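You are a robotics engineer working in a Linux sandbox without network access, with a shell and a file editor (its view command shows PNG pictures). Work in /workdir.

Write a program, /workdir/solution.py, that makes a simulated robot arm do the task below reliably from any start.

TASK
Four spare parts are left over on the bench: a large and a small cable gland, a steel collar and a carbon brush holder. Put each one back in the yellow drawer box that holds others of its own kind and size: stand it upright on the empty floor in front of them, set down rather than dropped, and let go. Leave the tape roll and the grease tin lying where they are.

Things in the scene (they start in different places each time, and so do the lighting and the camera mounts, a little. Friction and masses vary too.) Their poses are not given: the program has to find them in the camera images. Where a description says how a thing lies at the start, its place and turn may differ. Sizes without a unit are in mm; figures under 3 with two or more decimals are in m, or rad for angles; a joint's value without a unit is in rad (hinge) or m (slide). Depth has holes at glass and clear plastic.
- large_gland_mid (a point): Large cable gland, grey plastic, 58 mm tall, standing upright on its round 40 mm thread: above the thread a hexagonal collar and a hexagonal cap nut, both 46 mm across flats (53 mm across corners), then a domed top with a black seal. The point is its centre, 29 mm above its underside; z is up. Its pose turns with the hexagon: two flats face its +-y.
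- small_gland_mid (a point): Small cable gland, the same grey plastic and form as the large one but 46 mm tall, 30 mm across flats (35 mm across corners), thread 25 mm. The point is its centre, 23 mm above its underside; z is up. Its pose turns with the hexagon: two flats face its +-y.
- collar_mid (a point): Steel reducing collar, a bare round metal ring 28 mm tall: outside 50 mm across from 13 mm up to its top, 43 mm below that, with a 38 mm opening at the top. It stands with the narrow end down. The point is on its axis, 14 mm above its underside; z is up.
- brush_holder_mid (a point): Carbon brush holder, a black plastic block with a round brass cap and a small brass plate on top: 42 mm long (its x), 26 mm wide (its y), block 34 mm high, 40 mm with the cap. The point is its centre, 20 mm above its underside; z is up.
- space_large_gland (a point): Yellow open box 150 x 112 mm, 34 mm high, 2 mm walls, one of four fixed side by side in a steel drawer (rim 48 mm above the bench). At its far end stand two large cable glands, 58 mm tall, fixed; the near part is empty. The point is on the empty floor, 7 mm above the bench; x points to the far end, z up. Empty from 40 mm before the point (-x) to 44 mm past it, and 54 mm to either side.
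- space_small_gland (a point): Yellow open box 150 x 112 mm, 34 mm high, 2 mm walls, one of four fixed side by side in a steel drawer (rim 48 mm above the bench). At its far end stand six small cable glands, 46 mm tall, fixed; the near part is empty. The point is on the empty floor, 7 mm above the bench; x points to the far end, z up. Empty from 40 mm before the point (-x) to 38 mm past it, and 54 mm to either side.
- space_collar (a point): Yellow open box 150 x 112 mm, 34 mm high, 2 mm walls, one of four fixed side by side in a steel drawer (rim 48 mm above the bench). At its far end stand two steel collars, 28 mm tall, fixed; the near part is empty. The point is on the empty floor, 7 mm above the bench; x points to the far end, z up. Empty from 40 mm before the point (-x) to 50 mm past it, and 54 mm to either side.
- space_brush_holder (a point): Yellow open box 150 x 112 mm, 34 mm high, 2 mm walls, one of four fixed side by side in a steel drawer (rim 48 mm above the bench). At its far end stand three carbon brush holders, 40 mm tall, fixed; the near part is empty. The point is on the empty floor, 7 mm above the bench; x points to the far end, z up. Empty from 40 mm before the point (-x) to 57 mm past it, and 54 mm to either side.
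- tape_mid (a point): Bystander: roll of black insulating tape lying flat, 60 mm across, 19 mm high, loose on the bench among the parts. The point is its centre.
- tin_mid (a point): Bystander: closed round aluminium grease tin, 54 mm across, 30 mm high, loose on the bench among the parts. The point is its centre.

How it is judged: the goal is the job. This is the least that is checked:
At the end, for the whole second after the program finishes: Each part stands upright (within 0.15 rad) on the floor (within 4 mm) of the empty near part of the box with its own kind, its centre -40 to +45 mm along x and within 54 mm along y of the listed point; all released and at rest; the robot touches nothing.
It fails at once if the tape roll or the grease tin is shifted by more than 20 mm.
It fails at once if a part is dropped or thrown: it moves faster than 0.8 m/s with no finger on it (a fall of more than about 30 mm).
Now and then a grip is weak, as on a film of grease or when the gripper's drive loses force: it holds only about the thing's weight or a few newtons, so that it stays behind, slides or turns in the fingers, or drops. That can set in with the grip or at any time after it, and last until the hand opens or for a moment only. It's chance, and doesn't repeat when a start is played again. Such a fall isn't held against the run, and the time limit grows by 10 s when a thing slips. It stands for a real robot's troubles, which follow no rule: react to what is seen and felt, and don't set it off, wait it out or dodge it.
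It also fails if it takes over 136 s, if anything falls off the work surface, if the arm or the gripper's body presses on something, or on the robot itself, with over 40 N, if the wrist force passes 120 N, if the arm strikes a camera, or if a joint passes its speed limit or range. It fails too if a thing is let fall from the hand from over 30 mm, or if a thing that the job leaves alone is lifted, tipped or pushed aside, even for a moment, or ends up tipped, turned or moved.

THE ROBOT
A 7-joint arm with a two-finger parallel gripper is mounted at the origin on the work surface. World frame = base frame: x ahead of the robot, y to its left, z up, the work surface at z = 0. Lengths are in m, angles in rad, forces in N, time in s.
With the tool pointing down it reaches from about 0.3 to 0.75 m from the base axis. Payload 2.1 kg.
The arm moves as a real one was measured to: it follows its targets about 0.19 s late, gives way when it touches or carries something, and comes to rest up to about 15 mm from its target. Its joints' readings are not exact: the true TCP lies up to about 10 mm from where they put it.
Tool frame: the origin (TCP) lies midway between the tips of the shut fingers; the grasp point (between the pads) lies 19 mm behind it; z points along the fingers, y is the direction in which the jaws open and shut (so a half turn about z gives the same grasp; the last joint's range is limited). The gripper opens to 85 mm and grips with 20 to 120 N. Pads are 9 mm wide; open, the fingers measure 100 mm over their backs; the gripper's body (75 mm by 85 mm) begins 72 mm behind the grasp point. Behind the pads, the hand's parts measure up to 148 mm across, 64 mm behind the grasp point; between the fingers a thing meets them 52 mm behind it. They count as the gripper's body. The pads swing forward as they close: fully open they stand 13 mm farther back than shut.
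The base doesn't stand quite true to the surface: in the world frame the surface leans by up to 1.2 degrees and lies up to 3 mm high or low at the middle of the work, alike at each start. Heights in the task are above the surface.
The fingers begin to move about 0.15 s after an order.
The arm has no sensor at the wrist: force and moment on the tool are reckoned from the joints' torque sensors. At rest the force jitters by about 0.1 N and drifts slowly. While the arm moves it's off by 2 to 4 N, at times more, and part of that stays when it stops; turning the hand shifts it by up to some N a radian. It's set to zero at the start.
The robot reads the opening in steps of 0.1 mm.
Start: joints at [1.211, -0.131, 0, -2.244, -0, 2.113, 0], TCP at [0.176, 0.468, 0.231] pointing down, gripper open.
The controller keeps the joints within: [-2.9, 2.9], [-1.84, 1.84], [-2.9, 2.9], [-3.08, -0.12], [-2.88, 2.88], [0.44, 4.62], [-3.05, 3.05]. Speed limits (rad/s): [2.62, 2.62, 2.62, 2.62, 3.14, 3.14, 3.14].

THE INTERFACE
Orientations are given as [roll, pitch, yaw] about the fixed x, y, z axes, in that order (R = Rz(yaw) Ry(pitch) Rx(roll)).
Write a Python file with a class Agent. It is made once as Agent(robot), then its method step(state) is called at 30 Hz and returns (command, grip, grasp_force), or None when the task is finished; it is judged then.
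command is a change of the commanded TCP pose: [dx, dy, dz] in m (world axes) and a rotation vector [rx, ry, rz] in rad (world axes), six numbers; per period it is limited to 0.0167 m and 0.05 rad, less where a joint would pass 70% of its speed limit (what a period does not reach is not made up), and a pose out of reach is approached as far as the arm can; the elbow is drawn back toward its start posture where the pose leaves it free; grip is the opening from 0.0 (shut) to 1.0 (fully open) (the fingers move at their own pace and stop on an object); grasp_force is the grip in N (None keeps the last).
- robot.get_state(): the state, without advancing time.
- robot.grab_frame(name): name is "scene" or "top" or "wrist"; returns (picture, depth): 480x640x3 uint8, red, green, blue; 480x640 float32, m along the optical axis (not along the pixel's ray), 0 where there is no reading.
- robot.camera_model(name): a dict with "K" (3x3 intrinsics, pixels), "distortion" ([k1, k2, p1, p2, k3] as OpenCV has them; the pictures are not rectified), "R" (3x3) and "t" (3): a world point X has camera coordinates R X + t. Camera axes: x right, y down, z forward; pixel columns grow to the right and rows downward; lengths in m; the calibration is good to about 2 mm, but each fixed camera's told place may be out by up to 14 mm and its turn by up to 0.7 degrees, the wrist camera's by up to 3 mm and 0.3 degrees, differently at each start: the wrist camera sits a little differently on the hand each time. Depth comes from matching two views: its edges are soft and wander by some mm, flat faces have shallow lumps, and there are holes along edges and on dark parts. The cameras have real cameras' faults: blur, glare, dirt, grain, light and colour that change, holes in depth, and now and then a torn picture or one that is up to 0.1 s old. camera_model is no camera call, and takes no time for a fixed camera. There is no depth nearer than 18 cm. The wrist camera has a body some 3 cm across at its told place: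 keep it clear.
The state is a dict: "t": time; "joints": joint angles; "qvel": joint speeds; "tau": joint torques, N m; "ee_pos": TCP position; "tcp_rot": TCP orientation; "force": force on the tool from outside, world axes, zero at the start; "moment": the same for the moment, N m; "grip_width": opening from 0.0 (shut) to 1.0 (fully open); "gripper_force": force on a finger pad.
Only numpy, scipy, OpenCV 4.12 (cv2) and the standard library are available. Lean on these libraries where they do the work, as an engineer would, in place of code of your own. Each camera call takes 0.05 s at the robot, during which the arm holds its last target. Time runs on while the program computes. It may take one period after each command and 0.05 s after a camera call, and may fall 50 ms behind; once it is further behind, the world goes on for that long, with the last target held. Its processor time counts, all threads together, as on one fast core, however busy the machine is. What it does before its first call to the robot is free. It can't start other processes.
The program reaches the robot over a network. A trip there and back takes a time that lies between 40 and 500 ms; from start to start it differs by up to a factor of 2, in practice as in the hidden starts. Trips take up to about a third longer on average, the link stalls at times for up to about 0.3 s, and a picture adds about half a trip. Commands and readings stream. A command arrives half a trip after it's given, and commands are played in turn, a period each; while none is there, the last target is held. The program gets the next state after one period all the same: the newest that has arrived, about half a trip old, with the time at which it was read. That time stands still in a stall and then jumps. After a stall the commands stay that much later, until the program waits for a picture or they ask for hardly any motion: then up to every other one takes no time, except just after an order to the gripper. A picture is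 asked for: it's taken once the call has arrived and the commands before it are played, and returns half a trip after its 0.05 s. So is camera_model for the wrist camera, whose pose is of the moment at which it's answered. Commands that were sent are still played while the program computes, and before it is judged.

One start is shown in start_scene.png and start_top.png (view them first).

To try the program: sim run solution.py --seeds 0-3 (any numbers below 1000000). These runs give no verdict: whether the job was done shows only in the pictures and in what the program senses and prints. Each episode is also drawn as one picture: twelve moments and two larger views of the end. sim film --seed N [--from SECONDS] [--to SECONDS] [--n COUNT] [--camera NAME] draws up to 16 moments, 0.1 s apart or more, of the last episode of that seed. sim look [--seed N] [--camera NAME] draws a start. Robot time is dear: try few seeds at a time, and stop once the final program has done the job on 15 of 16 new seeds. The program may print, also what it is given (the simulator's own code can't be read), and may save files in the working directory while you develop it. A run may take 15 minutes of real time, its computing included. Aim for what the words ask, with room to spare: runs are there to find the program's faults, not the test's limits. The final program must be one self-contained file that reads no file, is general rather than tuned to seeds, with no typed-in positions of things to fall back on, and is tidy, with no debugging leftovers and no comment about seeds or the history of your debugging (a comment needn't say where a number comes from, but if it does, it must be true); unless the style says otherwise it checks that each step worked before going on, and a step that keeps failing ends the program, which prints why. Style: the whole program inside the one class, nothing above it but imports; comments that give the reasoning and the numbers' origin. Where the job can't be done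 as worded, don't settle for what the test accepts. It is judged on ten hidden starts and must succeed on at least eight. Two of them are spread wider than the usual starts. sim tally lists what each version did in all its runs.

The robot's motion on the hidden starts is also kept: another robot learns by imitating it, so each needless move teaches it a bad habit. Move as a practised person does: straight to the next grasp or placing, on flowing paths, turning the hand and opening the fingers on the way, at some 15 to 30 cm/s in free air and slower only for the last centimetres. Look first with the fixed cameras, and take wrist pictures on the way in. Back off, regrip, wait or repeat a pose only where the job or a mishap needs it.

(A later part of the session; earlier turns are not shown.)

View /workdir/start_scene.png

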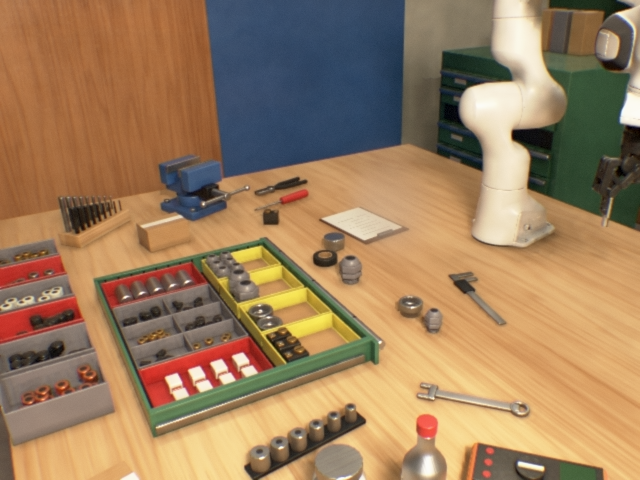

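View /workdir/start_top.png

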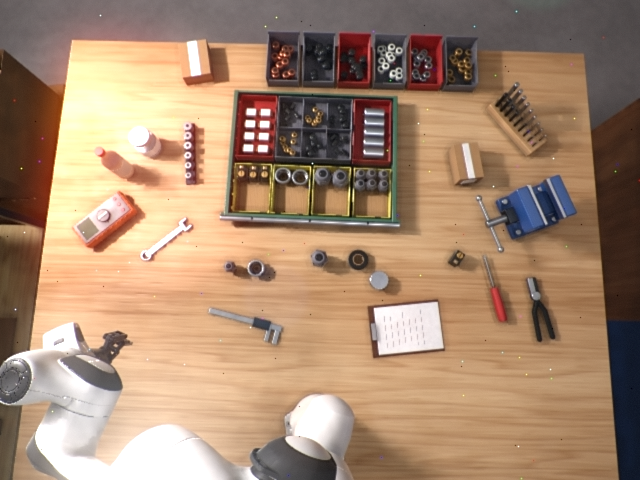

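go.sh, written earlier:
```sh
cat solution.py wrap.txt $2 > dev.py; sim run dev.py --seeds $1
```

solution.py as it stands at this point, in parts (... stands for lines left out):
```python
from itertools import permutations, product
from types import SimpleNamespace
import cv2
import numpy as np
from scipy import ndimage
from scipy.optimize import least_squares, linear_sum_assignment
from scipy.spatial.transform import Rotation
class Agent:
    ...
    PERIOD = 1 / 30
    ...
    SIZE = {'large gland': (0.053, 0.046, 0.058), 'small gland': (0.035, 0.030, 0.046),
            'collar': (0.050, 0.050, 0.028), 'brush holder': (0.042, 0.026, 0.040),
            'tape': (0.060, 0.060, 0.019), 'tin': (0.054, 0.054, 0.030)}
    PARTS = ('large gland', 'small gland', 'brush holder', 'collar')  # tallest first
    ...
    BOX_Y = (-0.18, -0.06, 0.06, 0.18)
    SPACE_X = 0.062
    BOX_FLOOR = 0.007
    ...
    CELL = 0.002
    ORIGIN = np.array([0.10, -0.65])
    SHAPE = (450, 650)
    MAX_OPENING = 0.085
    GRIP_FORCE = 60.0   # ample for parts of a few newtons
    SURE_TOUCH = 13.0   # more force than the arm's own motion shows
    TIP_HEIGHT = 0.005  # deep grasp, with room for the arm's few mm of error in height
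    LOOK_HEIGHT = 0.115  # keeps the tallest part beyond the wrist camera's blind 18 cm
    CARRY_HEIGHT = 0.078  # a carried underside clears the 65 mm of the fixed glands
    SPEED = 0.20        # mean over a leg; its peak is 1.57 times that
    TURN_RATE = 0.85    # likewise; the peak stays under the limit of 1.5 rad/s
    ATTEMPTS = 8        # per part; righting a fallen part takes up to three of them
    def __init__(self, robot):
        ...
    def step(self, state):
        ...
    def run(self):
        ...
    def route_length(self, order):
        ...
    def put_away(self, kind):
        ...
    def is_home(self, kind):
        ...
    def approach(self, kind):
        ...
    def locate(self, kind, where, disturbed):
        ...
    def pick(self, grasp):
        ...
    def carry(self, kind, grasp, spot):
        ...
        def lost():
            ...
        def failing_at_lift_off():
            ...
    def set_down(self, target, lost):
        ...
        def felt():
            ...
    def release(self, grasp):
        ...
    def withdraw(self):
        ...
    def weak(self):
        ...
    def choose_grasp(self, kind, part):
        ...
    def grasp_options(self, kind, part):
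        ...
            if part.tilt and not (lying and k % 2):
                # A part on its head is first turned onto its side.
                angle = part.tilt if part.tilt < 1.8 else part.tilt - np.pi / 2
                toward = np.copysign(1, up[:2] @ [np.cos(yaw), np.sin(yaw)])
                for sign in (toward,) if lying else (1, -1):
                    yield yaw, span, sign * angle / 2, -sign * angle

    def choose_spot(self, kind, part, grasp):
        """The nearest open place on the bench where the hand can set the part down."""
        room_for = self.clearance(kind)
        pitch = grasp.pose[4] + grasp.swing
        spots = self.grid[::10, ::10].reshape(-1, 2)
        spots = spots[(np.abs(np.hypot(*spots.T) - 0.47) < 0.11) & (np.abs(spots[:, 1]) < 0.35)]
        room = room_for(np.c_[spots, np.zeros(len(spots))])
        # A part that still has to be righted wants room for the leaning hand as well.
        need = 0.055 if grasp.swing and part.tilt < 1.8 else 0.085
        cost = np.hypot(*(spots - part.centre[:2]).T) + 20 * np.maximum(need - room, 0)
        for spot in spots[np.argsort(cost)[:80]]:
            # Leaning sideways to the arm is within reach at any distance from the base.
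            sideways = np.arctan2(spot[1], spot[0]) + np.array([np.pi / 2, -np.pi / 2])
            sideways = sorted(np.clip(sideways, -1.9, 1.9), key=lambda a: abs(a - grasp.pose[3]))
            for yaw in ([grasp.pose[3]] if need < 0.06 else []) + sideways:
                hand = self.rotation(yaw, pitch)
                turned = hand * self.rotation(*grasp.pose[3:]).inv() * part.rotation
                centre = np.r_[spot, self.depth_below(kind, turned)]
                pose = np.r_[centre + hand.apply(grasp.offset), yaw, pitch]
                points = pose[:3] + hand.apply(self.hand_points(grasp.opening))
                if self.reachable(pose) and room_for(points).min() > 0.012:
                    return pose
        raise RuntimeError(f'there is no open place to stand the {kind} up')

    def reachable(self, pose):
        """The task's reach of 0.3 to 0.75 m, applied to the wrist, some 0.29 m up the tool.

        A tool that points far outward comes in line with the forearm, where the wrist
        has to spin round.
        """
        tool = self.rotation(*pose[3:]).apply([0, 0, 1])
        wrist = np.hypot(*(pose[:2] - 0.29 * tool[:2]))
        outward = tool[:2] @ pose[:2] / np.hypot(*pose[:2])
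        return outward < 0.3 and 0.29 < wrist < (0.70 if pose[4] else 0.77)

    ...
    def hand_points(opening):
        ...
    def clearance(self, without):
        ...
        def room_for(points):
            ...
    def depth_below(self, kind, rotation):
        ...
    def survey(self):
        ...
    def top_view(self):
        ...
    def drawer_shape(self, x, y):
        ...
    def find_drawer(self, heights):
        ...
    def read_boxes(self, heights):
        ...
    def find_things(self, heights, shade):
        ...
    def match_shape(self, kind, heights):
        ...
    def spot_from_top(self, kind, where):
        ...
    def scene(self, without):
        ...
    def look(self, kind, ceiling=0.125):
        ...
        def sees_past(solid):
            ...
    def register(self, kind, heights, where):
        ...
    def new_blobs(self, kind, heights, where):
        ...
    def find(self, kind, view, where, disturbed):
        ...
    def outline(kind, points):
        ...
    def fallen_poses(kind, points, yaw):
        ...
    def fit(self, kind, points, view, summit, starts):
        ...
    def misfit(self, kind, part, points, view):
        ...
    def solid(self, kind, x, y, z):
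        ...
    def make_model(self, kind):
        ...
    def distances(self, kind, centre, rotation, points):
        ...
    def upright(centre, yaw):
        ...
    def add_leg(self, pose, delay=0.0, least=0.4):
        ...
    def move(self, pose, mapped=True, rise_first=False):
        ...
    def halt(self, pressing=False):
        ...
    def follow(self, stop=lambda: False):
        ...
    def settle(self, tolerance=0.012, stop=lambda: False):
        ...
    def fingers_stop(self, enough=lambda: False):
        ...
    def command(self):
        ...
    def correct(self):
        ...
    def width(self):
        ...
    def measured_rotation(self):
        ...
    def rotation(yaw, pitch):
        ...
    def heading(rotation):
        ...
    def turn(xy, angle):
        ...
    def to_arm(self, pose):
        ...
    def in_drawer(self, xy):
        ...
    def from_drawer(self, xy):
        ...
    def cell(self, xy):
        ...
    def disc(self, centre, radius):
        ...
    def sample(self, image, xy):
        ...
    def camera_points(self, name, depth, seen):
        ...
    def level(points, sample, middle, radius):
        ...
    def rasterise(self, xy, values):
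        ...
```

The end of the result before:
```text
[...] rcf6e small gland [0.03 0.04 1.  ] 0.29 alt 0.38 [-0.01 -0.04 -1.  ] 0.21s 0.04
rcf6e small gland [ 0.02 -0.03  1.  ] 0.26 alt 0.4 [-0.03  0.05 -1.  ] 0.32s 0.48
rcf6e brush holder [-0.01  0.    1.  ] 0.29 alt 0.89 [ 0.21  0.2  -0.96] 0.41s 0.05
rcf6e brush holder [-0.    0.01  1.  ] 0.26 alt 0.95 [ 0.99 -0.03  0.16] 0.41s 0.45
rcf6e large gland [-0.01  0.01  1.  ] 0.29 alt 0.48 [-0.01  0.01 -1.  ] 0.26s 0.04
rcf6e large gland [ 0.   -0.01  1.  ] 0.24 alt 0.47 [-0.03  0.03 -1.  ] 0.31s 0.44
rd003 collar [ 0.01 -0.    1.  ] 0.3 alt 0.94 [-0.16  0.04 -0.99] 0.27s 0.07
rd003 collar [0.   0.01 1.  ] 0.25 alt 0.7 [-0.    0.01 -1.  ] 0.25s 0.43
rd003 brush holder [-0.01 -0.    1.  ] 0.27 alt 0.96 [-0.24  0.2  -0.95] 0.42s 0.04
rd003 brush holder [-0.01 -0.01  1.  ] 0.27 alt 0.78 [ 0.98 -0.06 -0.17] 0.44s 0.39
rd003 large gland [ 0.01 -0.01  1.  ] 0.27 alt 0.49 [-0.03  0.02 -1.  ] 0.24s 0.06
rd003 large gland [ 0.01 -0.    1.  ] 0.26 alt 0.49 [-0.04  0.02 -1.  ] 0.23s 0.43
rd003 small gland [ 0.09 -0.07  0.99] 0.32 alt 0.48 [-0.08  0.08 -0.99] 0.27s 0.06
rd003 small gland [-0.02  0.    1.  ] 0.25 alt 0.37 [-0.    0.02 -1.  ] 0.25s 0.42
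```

```bash
cd /workdir; cat > p1.py <<'E'
exec(open('p.py').read())
between("    def choose_spot","    def reachable",'''    def choose_spot(self, kind, part, grasp):
        """The hand's pose for setting a fallen part down at the nearest open place."""
        def possible(pose):
            points = pose[:3] + self.rotation(*pose[3:]).apply(self.hand_points(0.075))
            return self.reachable(pose, margin=0.1) and room_for(points).min() > 0.012

        room_for = self.clearance(kind)
        pitch = grasp.pose[4] + grasp.swing
        in_hand = self.rotation(*grasp.pose[3:]).inv() * part.rotation
        height = self.depth_below(kind, self.rotation(0, pitch) * in_hand)
        spots = self.grid[::12, ::12].reshape(-1, 2)
        spots = spots[(np.abs(np.hypot(*spots.T) - 0.49) < 0.09) & (np.abs(spots[:, 1]) < 0.35)]
        crowding = np.maximum(0.065 - room_for(np.c_[spots, np.zeros(len(spots))]), 0)
        cost = np.hypot(*(spots - part.centre[:2]).T) + 20 * crowding
        yaws = sorted(np.r_[grasp.pose[3], np.linspace(-1.8, 1.8, 13)],
                      key=lambda yaw: abs(yaw - grasp.pose[3]))
        for spot, yaw in product(spots[np.argsort(cost)[:60]], yaws):
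            hand, centre = self.rotation(yaw, pitch), np.r_[spot, height]
            poses = [np.r_[centre + hand.apply(grasp.offset), yaw, pitch]]
            up = (hand * in_hand).apply([0, 0, 1])
            if abs(up[2]) < 0.7:  # still on its side: the leaning grasp must be possible next
                poses.append(np.r_[centre - 0.01 * up, np.arctan2(up[1], up[0]), np.pi / 4])
            if all(map(possible, poses)):
                return poses[0]
        raise RuntimeError(f'there is no open place to stand the {kind} up')

''')
rep("def reachable(self, pose):","def reachable(self, pose, margin=0.0):")
rep("return outward < 0.3 and 0.29 < wrist < (0.70 if pose[4] else 0.77)","""inner, outer = 0.29 + margin / 5, (0.70 if pose[4] else 0.77) - margin / 5
        return outward < 0.3 - 2 * margin and inner < wrist < outer""")
open('solution.py','w').write(s)
E
python3 p1.py; sh go.sh 6-9 drop.txt
```

```text
seed 6: ran (68.94 s, 1.73 s of it while the program computed)
  peaks (forces smoothed over 0.04 s; joint_speed as a share of its limit): {'wrist_N': 18.67, 'joint_speed': 0.67}
  printed:
    2.4  see collar [352.7 406.5  13.8] tilt 0.00 mf 0.30 True up [0. 0. 1.] shift [16.  6.] inbox [-212.6  371.8]
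    4.1  pick True yaw 0.03 pitch 0.00 open 74 room 108 w 44.9 F 62 err [2.1 2.9 2. ] [ 1.  -3.2 -0.4]
    4.1  RIG drop at 5.2
    Looking again at the collar, which slipped.
    7.2  see collar [461.6 279.3  13.7] tilt 0.00 mf 0.29 False up [0. 0. 1.] shift [14.  2.] inbox [-101.6  246.3]
    8.3  see collar [463.1 279.1  13.8] tilt 0.00 mf 0.27 True up [0. 0. 1.] shift [14.  4.] inbox [-100.2  246.1]
    10.2  pick True yaw -0.14 pitch 0.00 open 74 room 15 w 45.3 F 57 err [ 2.8 -0.5  4. ] [-0.1 -4.6 -0.5]
    13.3  down w 45.3 F 57 err [-2.9 -0.3 -0.8] [-2.6 -4.7 10. ]
    14.4  see collar [556.5  33.1  20.9] tilt 0.00 mf 0.27 False up [0. 0. 1.] shift [10.  2.] inbox [-3.   1.5]
    17.2  see brush holder [ 416.8 -398.8   19.8] tilt 0.00 mf 0.28 True up [0. 0. 1.] shift [ 8. -6.] inbox [-136.1 -192.4]
    19.0  pick True yaw -0.27 pitch 0.00 open 66 room 40 w 39.6 F 62 err [ 3.  -0.8  0.8] [ 0.1 -3.  -1. ]
    19.0  RIG drop at 20.4
    Looking again at the brush holder, which slipped.
    22.1  see brush holder [ 596.2 -218.6   20. ] tilt 1.57 mf 0.29 True up [-0.  1.  0.] shift [ 6. -2.] inbox [40.6 -9.5]
    24.3  pick True yaw 0.04 pitch 0.00 open 64 room 5 w 35.8 F 60 err [-1.2 -0.9  4. ] [-1.6 -2.9  2.8]
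    27.6  down w 35.8 F 65 err [-5.   5.1  3. ] [-13.5   0.9  35.7]
    Looking again at the brush holder, which had fallen.
    29.4  see brush holder [ 386.4 -289.9   13. ] tilt 1.57 mf 0.29 True up [ 1.   0.1 -0. ] shift [ 6. -2.] inbox [-168.1  -84. ]
    33.5  pick True yaw 0.06 pitch 0.79 open 65 room 10 w 39.0 F 62 err [ 3.4 -5.6  3.4] [-1.  -2.5 -1.5]
    38.2  down w 39.0 F 62 err [ 2.6  1.2 -2.9] [-2.6  0.1  6. ]
    Looking again at the brush holder, which had fallen.
    41.2  see brush holder [ 403.9 -289.2   20.2] tilt 0.00 mf 0.28 True up [0. 0. 1.] shift [6. 2.] inbox [-150.6  -83. ]
    43.0  pick True yaw 0.89 pitch 0.00 open 66 room 32 w 39.3 F 62 err [ 2.3 -2.4  1.7] [ 0.5 -1.2  0.6]
    46.2  down w 39.3 F 63 err [-0.1  1.7 -0.6] [-2.1 -1.4  5.1]
    47.3  see brush holder [ 561.4 -207.6   27.1] tilt 0.00 mf 0.26 False up [0. 0. 1.] shift [ 6. -4.] inbox [5.7 1. ]
    48.8  see large gland [ 384.9 -176.4   29.3] tilt 0.00 mf 0.26 True up [0. 0. 1.] shift [10.  0.] inbox [-171.3  -90.6]
    50.7  pick True yaw 0.47 pitch 0.00 open 70 room 45 w 50.3 F 63 err [ 2.7 -3.6  4.5] [ 0.9 -1.5  0.3]
    50.7  RIG drop at 51.6
    52.2  down w 51.4 F 28 err [-2.8  1.5 -5.3] [-6.4  2.3 46.6]
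    Looking again at the large gland, which slipped.
    53.7  see large gland [ 388.6 -174.3   29.3] tilt 0.00 mf 0.27 True up [0. 0. 1.] shift [8. 0.] inbox [-167.7  -88.4]
    55.6  pick True yaw 0.51 pitch 0.00 open 70 room 43 w 50.3 F 63 err [ 0.7 -0.9  4.1] [ 0.4 -1.9 -1.2]
    58.6  down w 50.3 F 64 err [-1.5  1.  -1.4] [-1.7 -1.5  5.5]
    59.6  see large gland [560.8 -88.6  36.5] tilt 0.00 mf 0.26 False up [0. 0. 1.] shift [ 8. -2.] inbox [ 3.2 -0. ]
    61.0  see small gland [418.8 -55.3  23.4] tilt 0.00 mf 0.30 True up [0. 0. 1.] shift [10. -2.] inbox [-139.4 -208.9]
    62.8  pick True yaw 0.22 pitch 0.00 open 54 room 19 w 31.0 F 61 err [1.8 1.  2.9] [ 0.4 -2.4 -1.3]
    66.0  down w 31.0 F 62 err [-2.8 -1.1 -0.5] [-4.6 -4.1  8.7]
    67.1  see small gland [561.6 148.5  30.3] tilt 0.00 mf 0.23 False up [0. 0. 1.] shift [14.  2.] inbox [ 0.3 -3. ]
    All four parts stand in their boxes.
    /workdir/data/r01c8.pkl
seed 7: ran (91.02 s, 2.1 s of it while the program computed)
  peaks (forces smoothed over 0.04 s; joint_speed as a share of its limit): {'wrist_N': 15.86, 'joint_speed': 0.68}
  printed:
    3.1  see small gland [408.4 123.6  23.4] tilt 0.00 mf 0.25 True up [0. 0. 1.] shift [10. -4.] inbox [-232.5  -49.8]
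    4.8  pick True yaw 0.33 pitch 0.00 open 54 room 21 w 31.0 F 59 err [3.1 0.2 1. ] [-1.3 -2.1  1.5]
    4.8  RIG drop at 5.4
    Looking again at the small gland, which slipped.
    7.3  see small gland [501.3 174.4  16.8] tilt 1.57 mf 0.25 False up [0.7 0.8 0. ] shift [10. -2.] inbox [-141.4    4.2]
    8.3  see small gland [500.5 176.   16.8] tilt 1.57 mf 0.25 True up [0.7 0.7 0. ] shift [10. -2.] inbox [-142.2    5.8]
    11.0  pick True yaw -0.72 pitch 0.00 open 70 room 16 w 42.8 F 63 err [2.  0.4 2.8] [-0.6 -1.6  0.5]
    14.4  down w 42.8 F 64 err [-16.8  -2.4   3.3] [-3.1 -2.6 10.4]
    Looking again at the small gland, which had fallen.
    16.8  see small gland [487.   92.6  16.8] tilt 1.58 mf 0.27 True up [-0.3  0.9 -0. ] shift [ 6. -2.] inbox [-152.8  -78.1]
    20.7  pick True yaw -1.25 pitch -0.79 open 57 room 20 w 29.1 F 59 err [ 7.4 -0.1  3.6] [-4.6 -1.6  0.7]
    27.4  down w 29.1 F 59 err [-1.7 -0.8 -6.3] [-0.4  0.7 -2.2]
    Looking again at the small gland, which had fallen.
    29.7  see small gland [492.2  85.3  23.4] tilt 0.00 mf 0.26 True up [0. 0. 1.] shift [6. 6.] inbox [-147.5  -85.2]
    32.6  pick True yaw 0.59 pitch 0.00 open 54 room 29 w 30.5 F 59 err [2.6 0.3 1.2] [-2.1 -1.5 -0.1]
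    35.4  down w 30.5 F 59 err [-2.2 -0.9 -2.7] [-1.4 -3.5  3.4]
    36.4  see small gland [638.7 164.   30.3] tilt 0.00 mf 0.26 False up [0. 0. 1.] shift [ 8. -4.] inbox [-3.7 -1.4]
    37.9  see brush holder [492.1 246.6  20.2] tilt 0.00 mf 0.29 True up [0. 0. 1.] shift [12. -2.] inbox [-153.1  196.1]
    39.8  pick True yaw -0.82 pitch 0.00 open 50 room 15 w 23.4 F 60 err [ 1.6 -0.4  4.4] [-2.1 -2.5  0. ]
    39.8  RIG drop at 41.1
    Looking again at the brush holder, which slipped.
    42.7  see brush holder [672.4  64.1  20.1] tilt 1.57 mf 0.28 True up [-0.6  0.8  0. ] shift [ 6. -4.] inbox [33.4 19.9]
    44.3  pick False yaw 0.60 pitch 0.00 open 50 room 5 w 50.0 F 23 err [-13.6   1.2  14.6] [-9.1 -8.3 37.7]
    Looking again at the brush holder, which slipped.
    46.2  see brush holder [672.7  62.2  20.2] tilt 1.58 mf 0.27 True up [-0.5  0.8 -0. ] shift [ 4. -4.] inbox [33.7 18.1]
    48.5  pick True yaw 0.57 pitch 0.00 open 50 room 6 w 30.8 F 62 err [-1.5 -0.7  2.9] [-0.4 -1.3 -0.8]
    51.1  down w 30.8 F 63 err [-5.5 -0.9  3.8] [-3.8 -2.5 14.7]
    Looking again at the brush holder, which had fallen.
    52.9  see brush holder [485.6  96.2  13.2] tilt 1.58 mf 0.30 True up [-0.3  0.9 -0. ] shift [ 6. -4.] inbox [-154.4   45.5]
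    56.8  pick True yaw -1.22 pitch -0.79 open 65 room 21 w 39.1 F 62 err [ 7.1 -0.1  4.6] [-4.1 -1.8  0.5]
    63.5  down w 39.1 F 61 err [-1.6 -0.7 -7.3] [-0.5  1.2 -0.3]
    Looking again at the brush holder, which had fallen.
    66.1  see brush holder [491.2  81.6  20.2] tilt 0.00 mf 0.29 True up [0. 0. 1.] shift [10. -2.] inbox [-148.3   31.1]
    69.4  pick True yaw 0.22 pitch 0.00 open 50 room 31 w 23.5 F 60 err [ 2.2 -0.5  3.8] [-0.1 -2.1  0.3]
    72.2  down w 23.5 F 62 err [-3.1 -0.2 -2.1] [-2.7 -3.8 11.5]
    73.2  see brush holder [635.4  44.5  27.2] tilt 0.00 mf 0.29 False up [0. 0. 1.] shift [ 6. -4.] inbox [-2.9 -1. ]
    74.8  see large gland [469.4 -44.3  29.4] tilt 0.00 mf 0.30 True up [0. 0. 1.] shift [ 6. -2.] inbox [-165.7   24.5]
    76.6  pick True yaw 0.13 pitch 0.00 open 70 room 48 w 50.3 F 63 err [ 2.8 -1.5  4.5] [-0.1 -3.6 -1.8]
    76.6  RIG drop at 77.7
    78.4  down w 33.7 F 0 err [ 5.8  2.5 64.8] [-1.6 -2.4 -0.7]
    Looking again at the large gland, which slipped.
    79.2  see large gland [628.7 -70.1  36.4] tilt 0.00 mf 0.28 True up [0. 0. 1.] shift [ 4. -6.] inbox [-5.5  4.3]
    81.2  see collar [ 454.8 -281.2   13.8] tilt 0.00 mf 0.28 True up [0. 0. 1.] shift [  8. -10.] inbox [-172.  -572.7]
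    83.4  pick True yaw -0.14 pitch 0.00 open 74 room 25 w 45.3 F 61 err [ 2.9 -0.1  3.6] [-0.4 -0.7 -0.8]
    88.0  down w 45.3 F 62 err [-4.8 -6.  -0.6] [-3.3 -3.1  9.8]
    89.1  see collar [648.5 280.8  20.8] tilt 0.00 mf 0.28 False up [0. 0. 1.] shift [ 8. -2.] inbox [ 2.  -4.3]
    All four parts stand in their boxes.
    /workdir/data/rda5b.pkl
seed 8: ran (108.67 s, 2.3 s of it while the program computed)
  peaks (forces smoothed over 0.04 s; joint_speed as a share of its limit): {'wrist_N': 13.08, 'joint_speed': 0.69}
  printed:
    4.0  see large gland [473.7  61.1  29.6] tilt 0.00 mf 0.26 False up [0. 0. 1.] shift [10.  4.] inbox [-140.7  -61. ]
    5.9  pick True yaw 0.45 pitch 0.00 open 70 room 25 w 50.0 F 62 err [ 3.9 -0.   0.6] [-2.3  2.4 -0.8]
    5.9  RIG drop at 6.7
    Looking again at the large gland, which slipped.
    8.2  see large gland [629.7 147.2  33.5] tilt 1.55 mf 0.55 True up [ 0.9 -0.4  0. ] shift [2. 2.] inbox [18.6 18.8]
    10.4  pick True yaw -0.43 pitch 0.00 open 56 room 1 w 51.3 F 60 err [-1.3 -0.8  3.6] [-3.9  5.1  2. ]
    13.3  down w 51.3 F 63 err [-6.1 -3.7  3.5] [-0.6  2.  22.4]
    Looking again at the large gland, which had fallen.
    15.2  see large gland [455.4  59.2  26.4] tilt 1.55 mf 0.30 True up [ 0.3 -1.   0. ] shift [4. 2.] inbox [-159.   -62.2]
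    17.8  pick True yaw -1.28 pitch 0.78 open 76 room 10 w 49.1 F 62 err [4.9 1.1 1.3] [1.7 5.5 0.5]
    21.9  down w 49.1 F 62 err [-2.  -3.6 -1.1] [0.8 5.8 0.9]
    Looking again at the large gland, which had fallen.
    24.6  see large gland [442.9  57.8  29.6] tilt 0.00 mf 0.27 True up [0. 0. 1.] shift [4. 6.] inbox [-171.6  -63.1]
    26.6  pick True yaw -1.00 pitch 0.00 open 70 room 37 w 50.7 F 63 err [2.  0.6 3.7] [ 1.7  7.3 -1.1]
    30.1  down w 50.7 F 64 err [-0.5 -1.4 -0.8] [-3.2  4.6  5.6]
    31.1  see large gland [616.5 125.2  36.6] tilt 0.00 mf 0.25 False up [0. 0. 1.] shift [4. 2.] inbox [ 4.5 -2.6]
    33.0  see brush holder [484.1 -93.7  20.2] tilt 0.00 mf 0.29 True up [0. 0. 1.] shift [ 8. -2.] inbox [-136.4  -96.1]
    34.8  pick True yaw 0.95 pitch 0.00 open 50 room 19 w 23.4 F 61 err [ 1.8 -0.   5. ] [-0.1  1.6 -0.9]
    34.8  RIG drop at 36.2
    36.9  down w 6.8 F 0 err [ 8.7 -1.9 66.5] [-2.4  4.5  0.4]
    Looking again at the brush holder, which slipped.
    37.7  see brush holder [622.4  18.9  20.1] tilt 1.57 mf 0.30 True up [ 0.  1. -0.] shift [4. 0.] inbox [ 6.2 10.9]
    39.7  pick True yaw -0.05 pitch 0.00 open 56 room 7 w 31.0 F 61 err [ 0.8 -0.2  2.7] [-3.4  4.1 -1.7]
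    42.6  down w 31.0 F 65 err [-8.7 -1.5  1.2] [-11.3   2.6  31.6]
    Looking again at the brush holder, which had fallen.
    44.6  see brush holder [432.3  19.4  13.2] tilt 1.57 mf 0.25 True up [ 0.  1. -0.] shift [4. 2.] inbox [-183.7   19. ]
    48.9  pick True yaw 1.53 pitch 0.79 open 65 room 31 w 39.3 F 61 err [ 2.9 -1.2  2.8] [0.  1.6 2.1]
    53.0  down w 39.3 F 62 err [ 1.2  1.1 -9.9] [ 0.6 -1.1  2. ]
    Looking again at the brush holder, which had fallen.
    55.3  see brush holder [446.2  30.5  20.2] tilt 0.00 mf 0.27 True up [0. 0. 1.] shift [ 6. -2.] inbox [-169.4   29.5]
    58.5  pick True yaw -0.04 pitch 0.00 open 50 room 49 w 23.7 F 60 err [ 1.7  0.9 -0.3] [-1.2  5.2 -0.7]
    61.3  down w 23.7 F 61 err [-3.6 -0.4 -2. ] [-3.2  3.6  5.1]
    62.4  see brush holder [614.8   5.2  27.4] tilt 0.00 mf 0.30 False up [0. 0. 1.] shift [4. 2.] inbox [-1.9 -2.4]
    65.5  see small gland [ 342.8 -420.1   23.6] tilt 0.00 mf 0.27 True up [0. 0. 1.] shift [2. 0.] inbox [-290.5 -296.7]
    67.3  pick True yaw 0.08 pitch 0.00 open 54 room 53 w 31.1 F 60 err [ 2.2 -1.5  1. ] [-0.8  5.7 -0.5]
    67.3  RIG drop at 68.6
    Looking again at the small gland, which slipped.
    70.4  see small gland [ 587.5 -313.2   17. ] tilt 1.58 mf 0.26 False up [-0.7  0.7 -0. ] shift [ 6. -2.] inbox [ -41.8 -199.5]
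    71.8  see small gland [ 586.9 -310.6   17. ] tilt 1.58 mf 0.25 True up [-0.8  0.7 -0. ] shift [ 6. -6.] inbox [ -42.3 -196.9]
    74.0  pick True yaw -0.72 pitch 0.00 open 57 room 59 w 29.8 F 61 err [ 1.7 -0.8  0.1] [0.6 6.6 0.9]
    77.6  down w 29.8 F 61 err [-8.3  4.1  0.2] [-1.7  2.2  4.2]
    Looking again at the small gland, which had fallen.
    79.5  see small gland [ 484.4 -338.5   17. ] tilt 1.57 mf 0.36 True up [-0.7 -0.8  0. ] shift [ 4. 14.] inbox [-145.8 -220.8]
    82.2  pick True yaw 0.85 pitch -0.78 open 57 room 38 w 28.8 F 57 err [ 4.7 -1.8  3.3] [ 0.1  2.2 -3.2]
    88.2  down w 28.8 F 57 err [-1.6  2.3 -4.6] [5.3 5.4 1.7]
    Looking again at the small gland, which had fallen.
    91.2  see small gland [ 465.8 -315.2   23.4] tilt 0.00 mf 0.26 True up [0. 0. 1.] shift [ 4. -4.] inbox [-163.5 -196.8]
    93.1  pick True yaw -1.74 pitch 0.00 open 54 room 40 w 30.8 F 61 err [ 0.4 -2.   4.9] [4.  6.8 0.6]
    96.8  down w 30.8 F 61 err [-2.5 -0.7  0.6] [-4.7  5.7  6.2]
    97.9  see small gland [ 620.2 -116.7   30.7] tilt 0.00 mf 0.22 False up [0. 0. 1.] shift [ 4. -2.] inbox [-1.3 -4.5]
    99.5  see collar [ 442.5 -232.9   13.8] tilt 0.00 mf 0.29 True up [0. 0. 1.] shift [ 4. -2.] inbox [-183.6 -473.5]
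    101.5  pick True yaw -0.10 pitch 0.00 open 74 room 67 w 45.2 F 61 err [ 2.5 -1.   5.2] [-1.6  5.8 -1.7]
    105.7  down w 45.2 F 63 err [-4.6 -3.7 -0.9] [-8.   0.9 19.6]
    106.8  see collar [609.4 241.7  21. ] tilt 0.00 mf 0.26 False up [0. 0. 1.] shift [4. 6.] inbox [ 2.1 -6. ]
    All four parts stand in their boxes.
    /workdir/data/r2d68.pkl
seed 9: stopped at 105.91 s: the program stopped with an error, or used up its computing time (105.91 s, 3.21 s of it while the program computed)
  peaks (forces smoothed over 0.04 s; joint_speed as a share of its limit): {'wrist_N': 13.27, 'joint_speed': 0.68}
  printed:
    Traceback (most recent call last):
      File "/workdir/dev.py", line 961, in step
        c=super().step(st)
      File "/workdir/dev.py", line 934, in step
        pickle.dump(dict(log=s.log,frames=s.frames,cams=s.cameras,st0=s.st0),open(n,'wb'))
        ~~~~~~~~~~~^^^^^^^^^^^^^^^^^^^^^^^^^^^^^^^^^^^^^^^^^^^^^^^^^^^^^^^^^^^^^^^^^^^^^^^
    OSError: [Errno 27] File too large
    2.7  see collar [487.4 347.   13.7] tilt 0.00 mf 0.30 True up [0. 0. 1.] shift [-6. -2.] inbox [-151.4  320.3]
    4.4  pick True yaw 0.15 pitch 0.00 open 74 room 48 w 46.2 F 61 err [1.2 1.7 0.2] [-2.6 -1.1 -1.4]
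    4.4  RIG drop at 5.5
    Looking again at the collar, which slipped.
    7.3  see collar [725.   63.5  24. ] tilt 0.00 mf 0.52 False up [0. 0. 1.] shift [-6. -8.] inbox [73.5 26.5]
    8.7  NOT FOUND collar 2.8422026893753913
    9.0  NOT FOUND collar 3.099433158820439
    10.3  NOT FOUND collar -1
    16.6  see collar [478.9 160.9  13.6] tilt 3.12 mf 0.31 True up [ 0. -0. -1.] shift [-6. -4.] inbox [-168.2  134.7]
    20.9  pick True yaw -1.44 pitch 0.78 open 74 room 12 w 40.6 F 60 err [2.5 1.9 2.9] [-4.  -1.7  0.2]
    27.1  down w 40.6 F 60 err [  0.7   1.  -12. ] [-1.3 -0.3  3. ]
    Looking again at the collar, which had fallen.
    29.5  see collar [398.9 133.3  21.9] tilt 1.47 mf 0.29 True up [-0.2  1.   0.1] shift [ -8. -12.] inbox [-249.3  110.6]
    32.0  pick True yaw 1.80 pitch 0.74 open 73 room 9 w 39.9 F 56 err [6.5 0.1 0.1] [-0.7  1.3 -1.4]
    36.0  down w 39.9 F 56 err [  0.1   0.8 -10.4] [-1.6  2.1 -1.7]
    Looking again at the collar, which had fallen.
    38.6  see collar [391.5 122.8  13.8] tilt 0.00 mf 0.31 False up [0. 0. 1.] shift [ -6. -12.] inbox [-257.1  100.5]
    40.5  see collar [391.8 124.3  13.7] tilt 0.00 mf 0.29 True up [0. 0. 1.] shift [-8. -8.] inbox [-256.7  101.9]
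    42.4  pick True yaw 0.21 pitch 0.00 open 74 room 27 w 44.7 F 61 err [1.4 0.6 2.9] [-2.5 -1.9 -1.5]
    43.7  down w 44.4 F 66 err [-3.1 -1.9  1. ] [-1.4 -1.  11. ]
    Looking again at the collar, which slipped.
    45.4  see collar [386.3 124.   13.6] tilt 0.00 mf 0.28 True up [0. 0. 1.] shift [-6. -8.] inbox [-262.3  101.9]
    47.3  pick True yaw 0.07 pitch 0.00 open 74 room 26 w 45.2 F 61 err [0.5 1.7 4.1] [-1.8 -1.  -2. ]
    50.5  down w 45.2 F 62 err [-3.2 -0.3 -1.6] [-4.2 -1.9  8.7]
    51.5  see collar [654.1  35.   20.7] tilt 0.00 mf 0.26 False up [0. 0. 1.] shift [-8. -8.] inbox [1.3 1.2]
    52.9  see large gland [526.9 -47.3  29.3] tilt 0.00 mf 0.31 True up [0. 0. 1.] shift [-8. -8.] inbox [-129.4 -195.4]
    54.7  pick True yaw 0.18 pitch 0.00 open 70 room 31 w 50.7 F 63 err [ 2.1 -1.3  4.2] [-2.  -2.8 -2.1]
    54.7  RIG drop at 55.2
    Looking again at the large gland, which slipped.
    57.0  see large gland [742.9 229.9  25.1] tilt 1.60 mf 0.56 False up [ 0.1 -1.  -0. ] shift [-6. -6.] inbox [98.6 71.9]
    58.7  NOT FOUND large gland 1.8570311910918391
    59.1  NOT FOUND large gland 1.8602545821962786
    60.4  NOT FOUND large gland 1.8209238208136906
    66.4  see large gland [309.1 187.3  26. ] tilt 1.56 mf 0.29 True up [0.7 0.7 0. ] shift [ 4. -4.] inbox [-336.6   48.6]
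    69.5  pick True yaw 0.83 pitch 0.78 open 74 room 17 w 48.4 F 62 err [ 4.2  1.7 -0.4] [-1.8 -1.9 -2.4]
    74.0  down w 48.4 F 62 err [-0.9 -5.9  1.7] [-6.6 -3.9  8. ]
    Looking again at the large gland, which had fallen.
    76.1  see large gland [333.7 252.9  29.2] tilt 0.00 mf 0.27 True up [0. 0. 1.] shift [-6.  0.] inbox [-309.1  113.1]
    78.0  pick True yaw -0.68 pitch 0.00 open 70 room 24 w 50.5 F 62 err [-0.5  3.2  4.4] [-3.5 -2.3 -1.2]
    81.4  down w 50.6 F 65 err [-2.8 -0.1 -1.4] [-6.9 -3.2 15.9]
    82.4  see large gland [651.3 158.   36.2] tilt 0.00 mf 0.26 False up [0. 0. 1.] shift [-8. -6.] inbox [4.  4.2]
    83.8  see small gland [476.  120.2  23.3] tilt 0.00 mf 0.31 True up [0. 0. 1.] shift [-6. -6.] inbox [-172.8  214.2]
    85.8  pick True yaw -0.49 pitch 0.00 open 54 room 41 w 31.0 F 60 err [ 1.8 -0.6  3.3] [-4.2 -2.8 -2.8]
    85.8  RIG drop at 86.6
    Looking again at the small gland, which slipped.
    88.6  see small gland [543.2  52.5  23.2] tilt 0.00 mf 0.28 False up [0. 0. 1.] shift [ -8. -10.] inbox [-108.7  143.6]
    89.7  see small gland [542.1  50.7  23.4] tilt 0.00 mf 0.26 True up [0. 0. 1.] shift [-6. -8.] inbox [-109.9  141.8]
    92.2  pick True yaw 0.69 pitch 0.00 open 40 room 5 w 30.9 F 61 err [1.7 0.4 4.3] [-1.  -2.1 -1.3]
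    94.9  down w 30.9 F 64 err [-2.9 -0.1 -0.5] [-10.6  -0.6  25.7]
    95.9  see small gland [658.6 -86.   30.3] tilt 0.00 mf 0.26 False up [0. 0. 1.] shift [-8. -8.] inbox [0.5 0.1]
    98.2  see brush holder [ 527.9 -418.    20.1] tilt 0.00 mf 0.32 True up [0. 0. 1.] shift [ -6. -12.] inbox [-144.8 -205.8]
    101.4  pick True yaw 1.31 pitch 0.00 open 66 room 8 w 39.6 F 62 err [ 1.3 -2.2 -0.3] [-1.   0.8 -1.7]
    104.7  down w 39.6 F 63 err [-2.  -2.9 -0.5] [-4.6  0.   4. ]
    105.7  see brush holder [ 664.5 -210.1   27. ] tilt 0.00 mf 0.27 False up [0. 0. 1.] shift [-10. -12.] inbox [ 0.8 -4.2]
    All four parts stand in their boxes.
    /workdir/data/r2ad2.pkl
seed 6 drawn, picture: /workdir/pics/film_30_6.png
seed 7 drawn, picture: /workdir/pics/film_30_7.png
seed 8 drawn, picture: /workdir/pics/film_30_8.png
seed 9 drawn, picture: /workdir/pics/film_30_9.png
4 run
```

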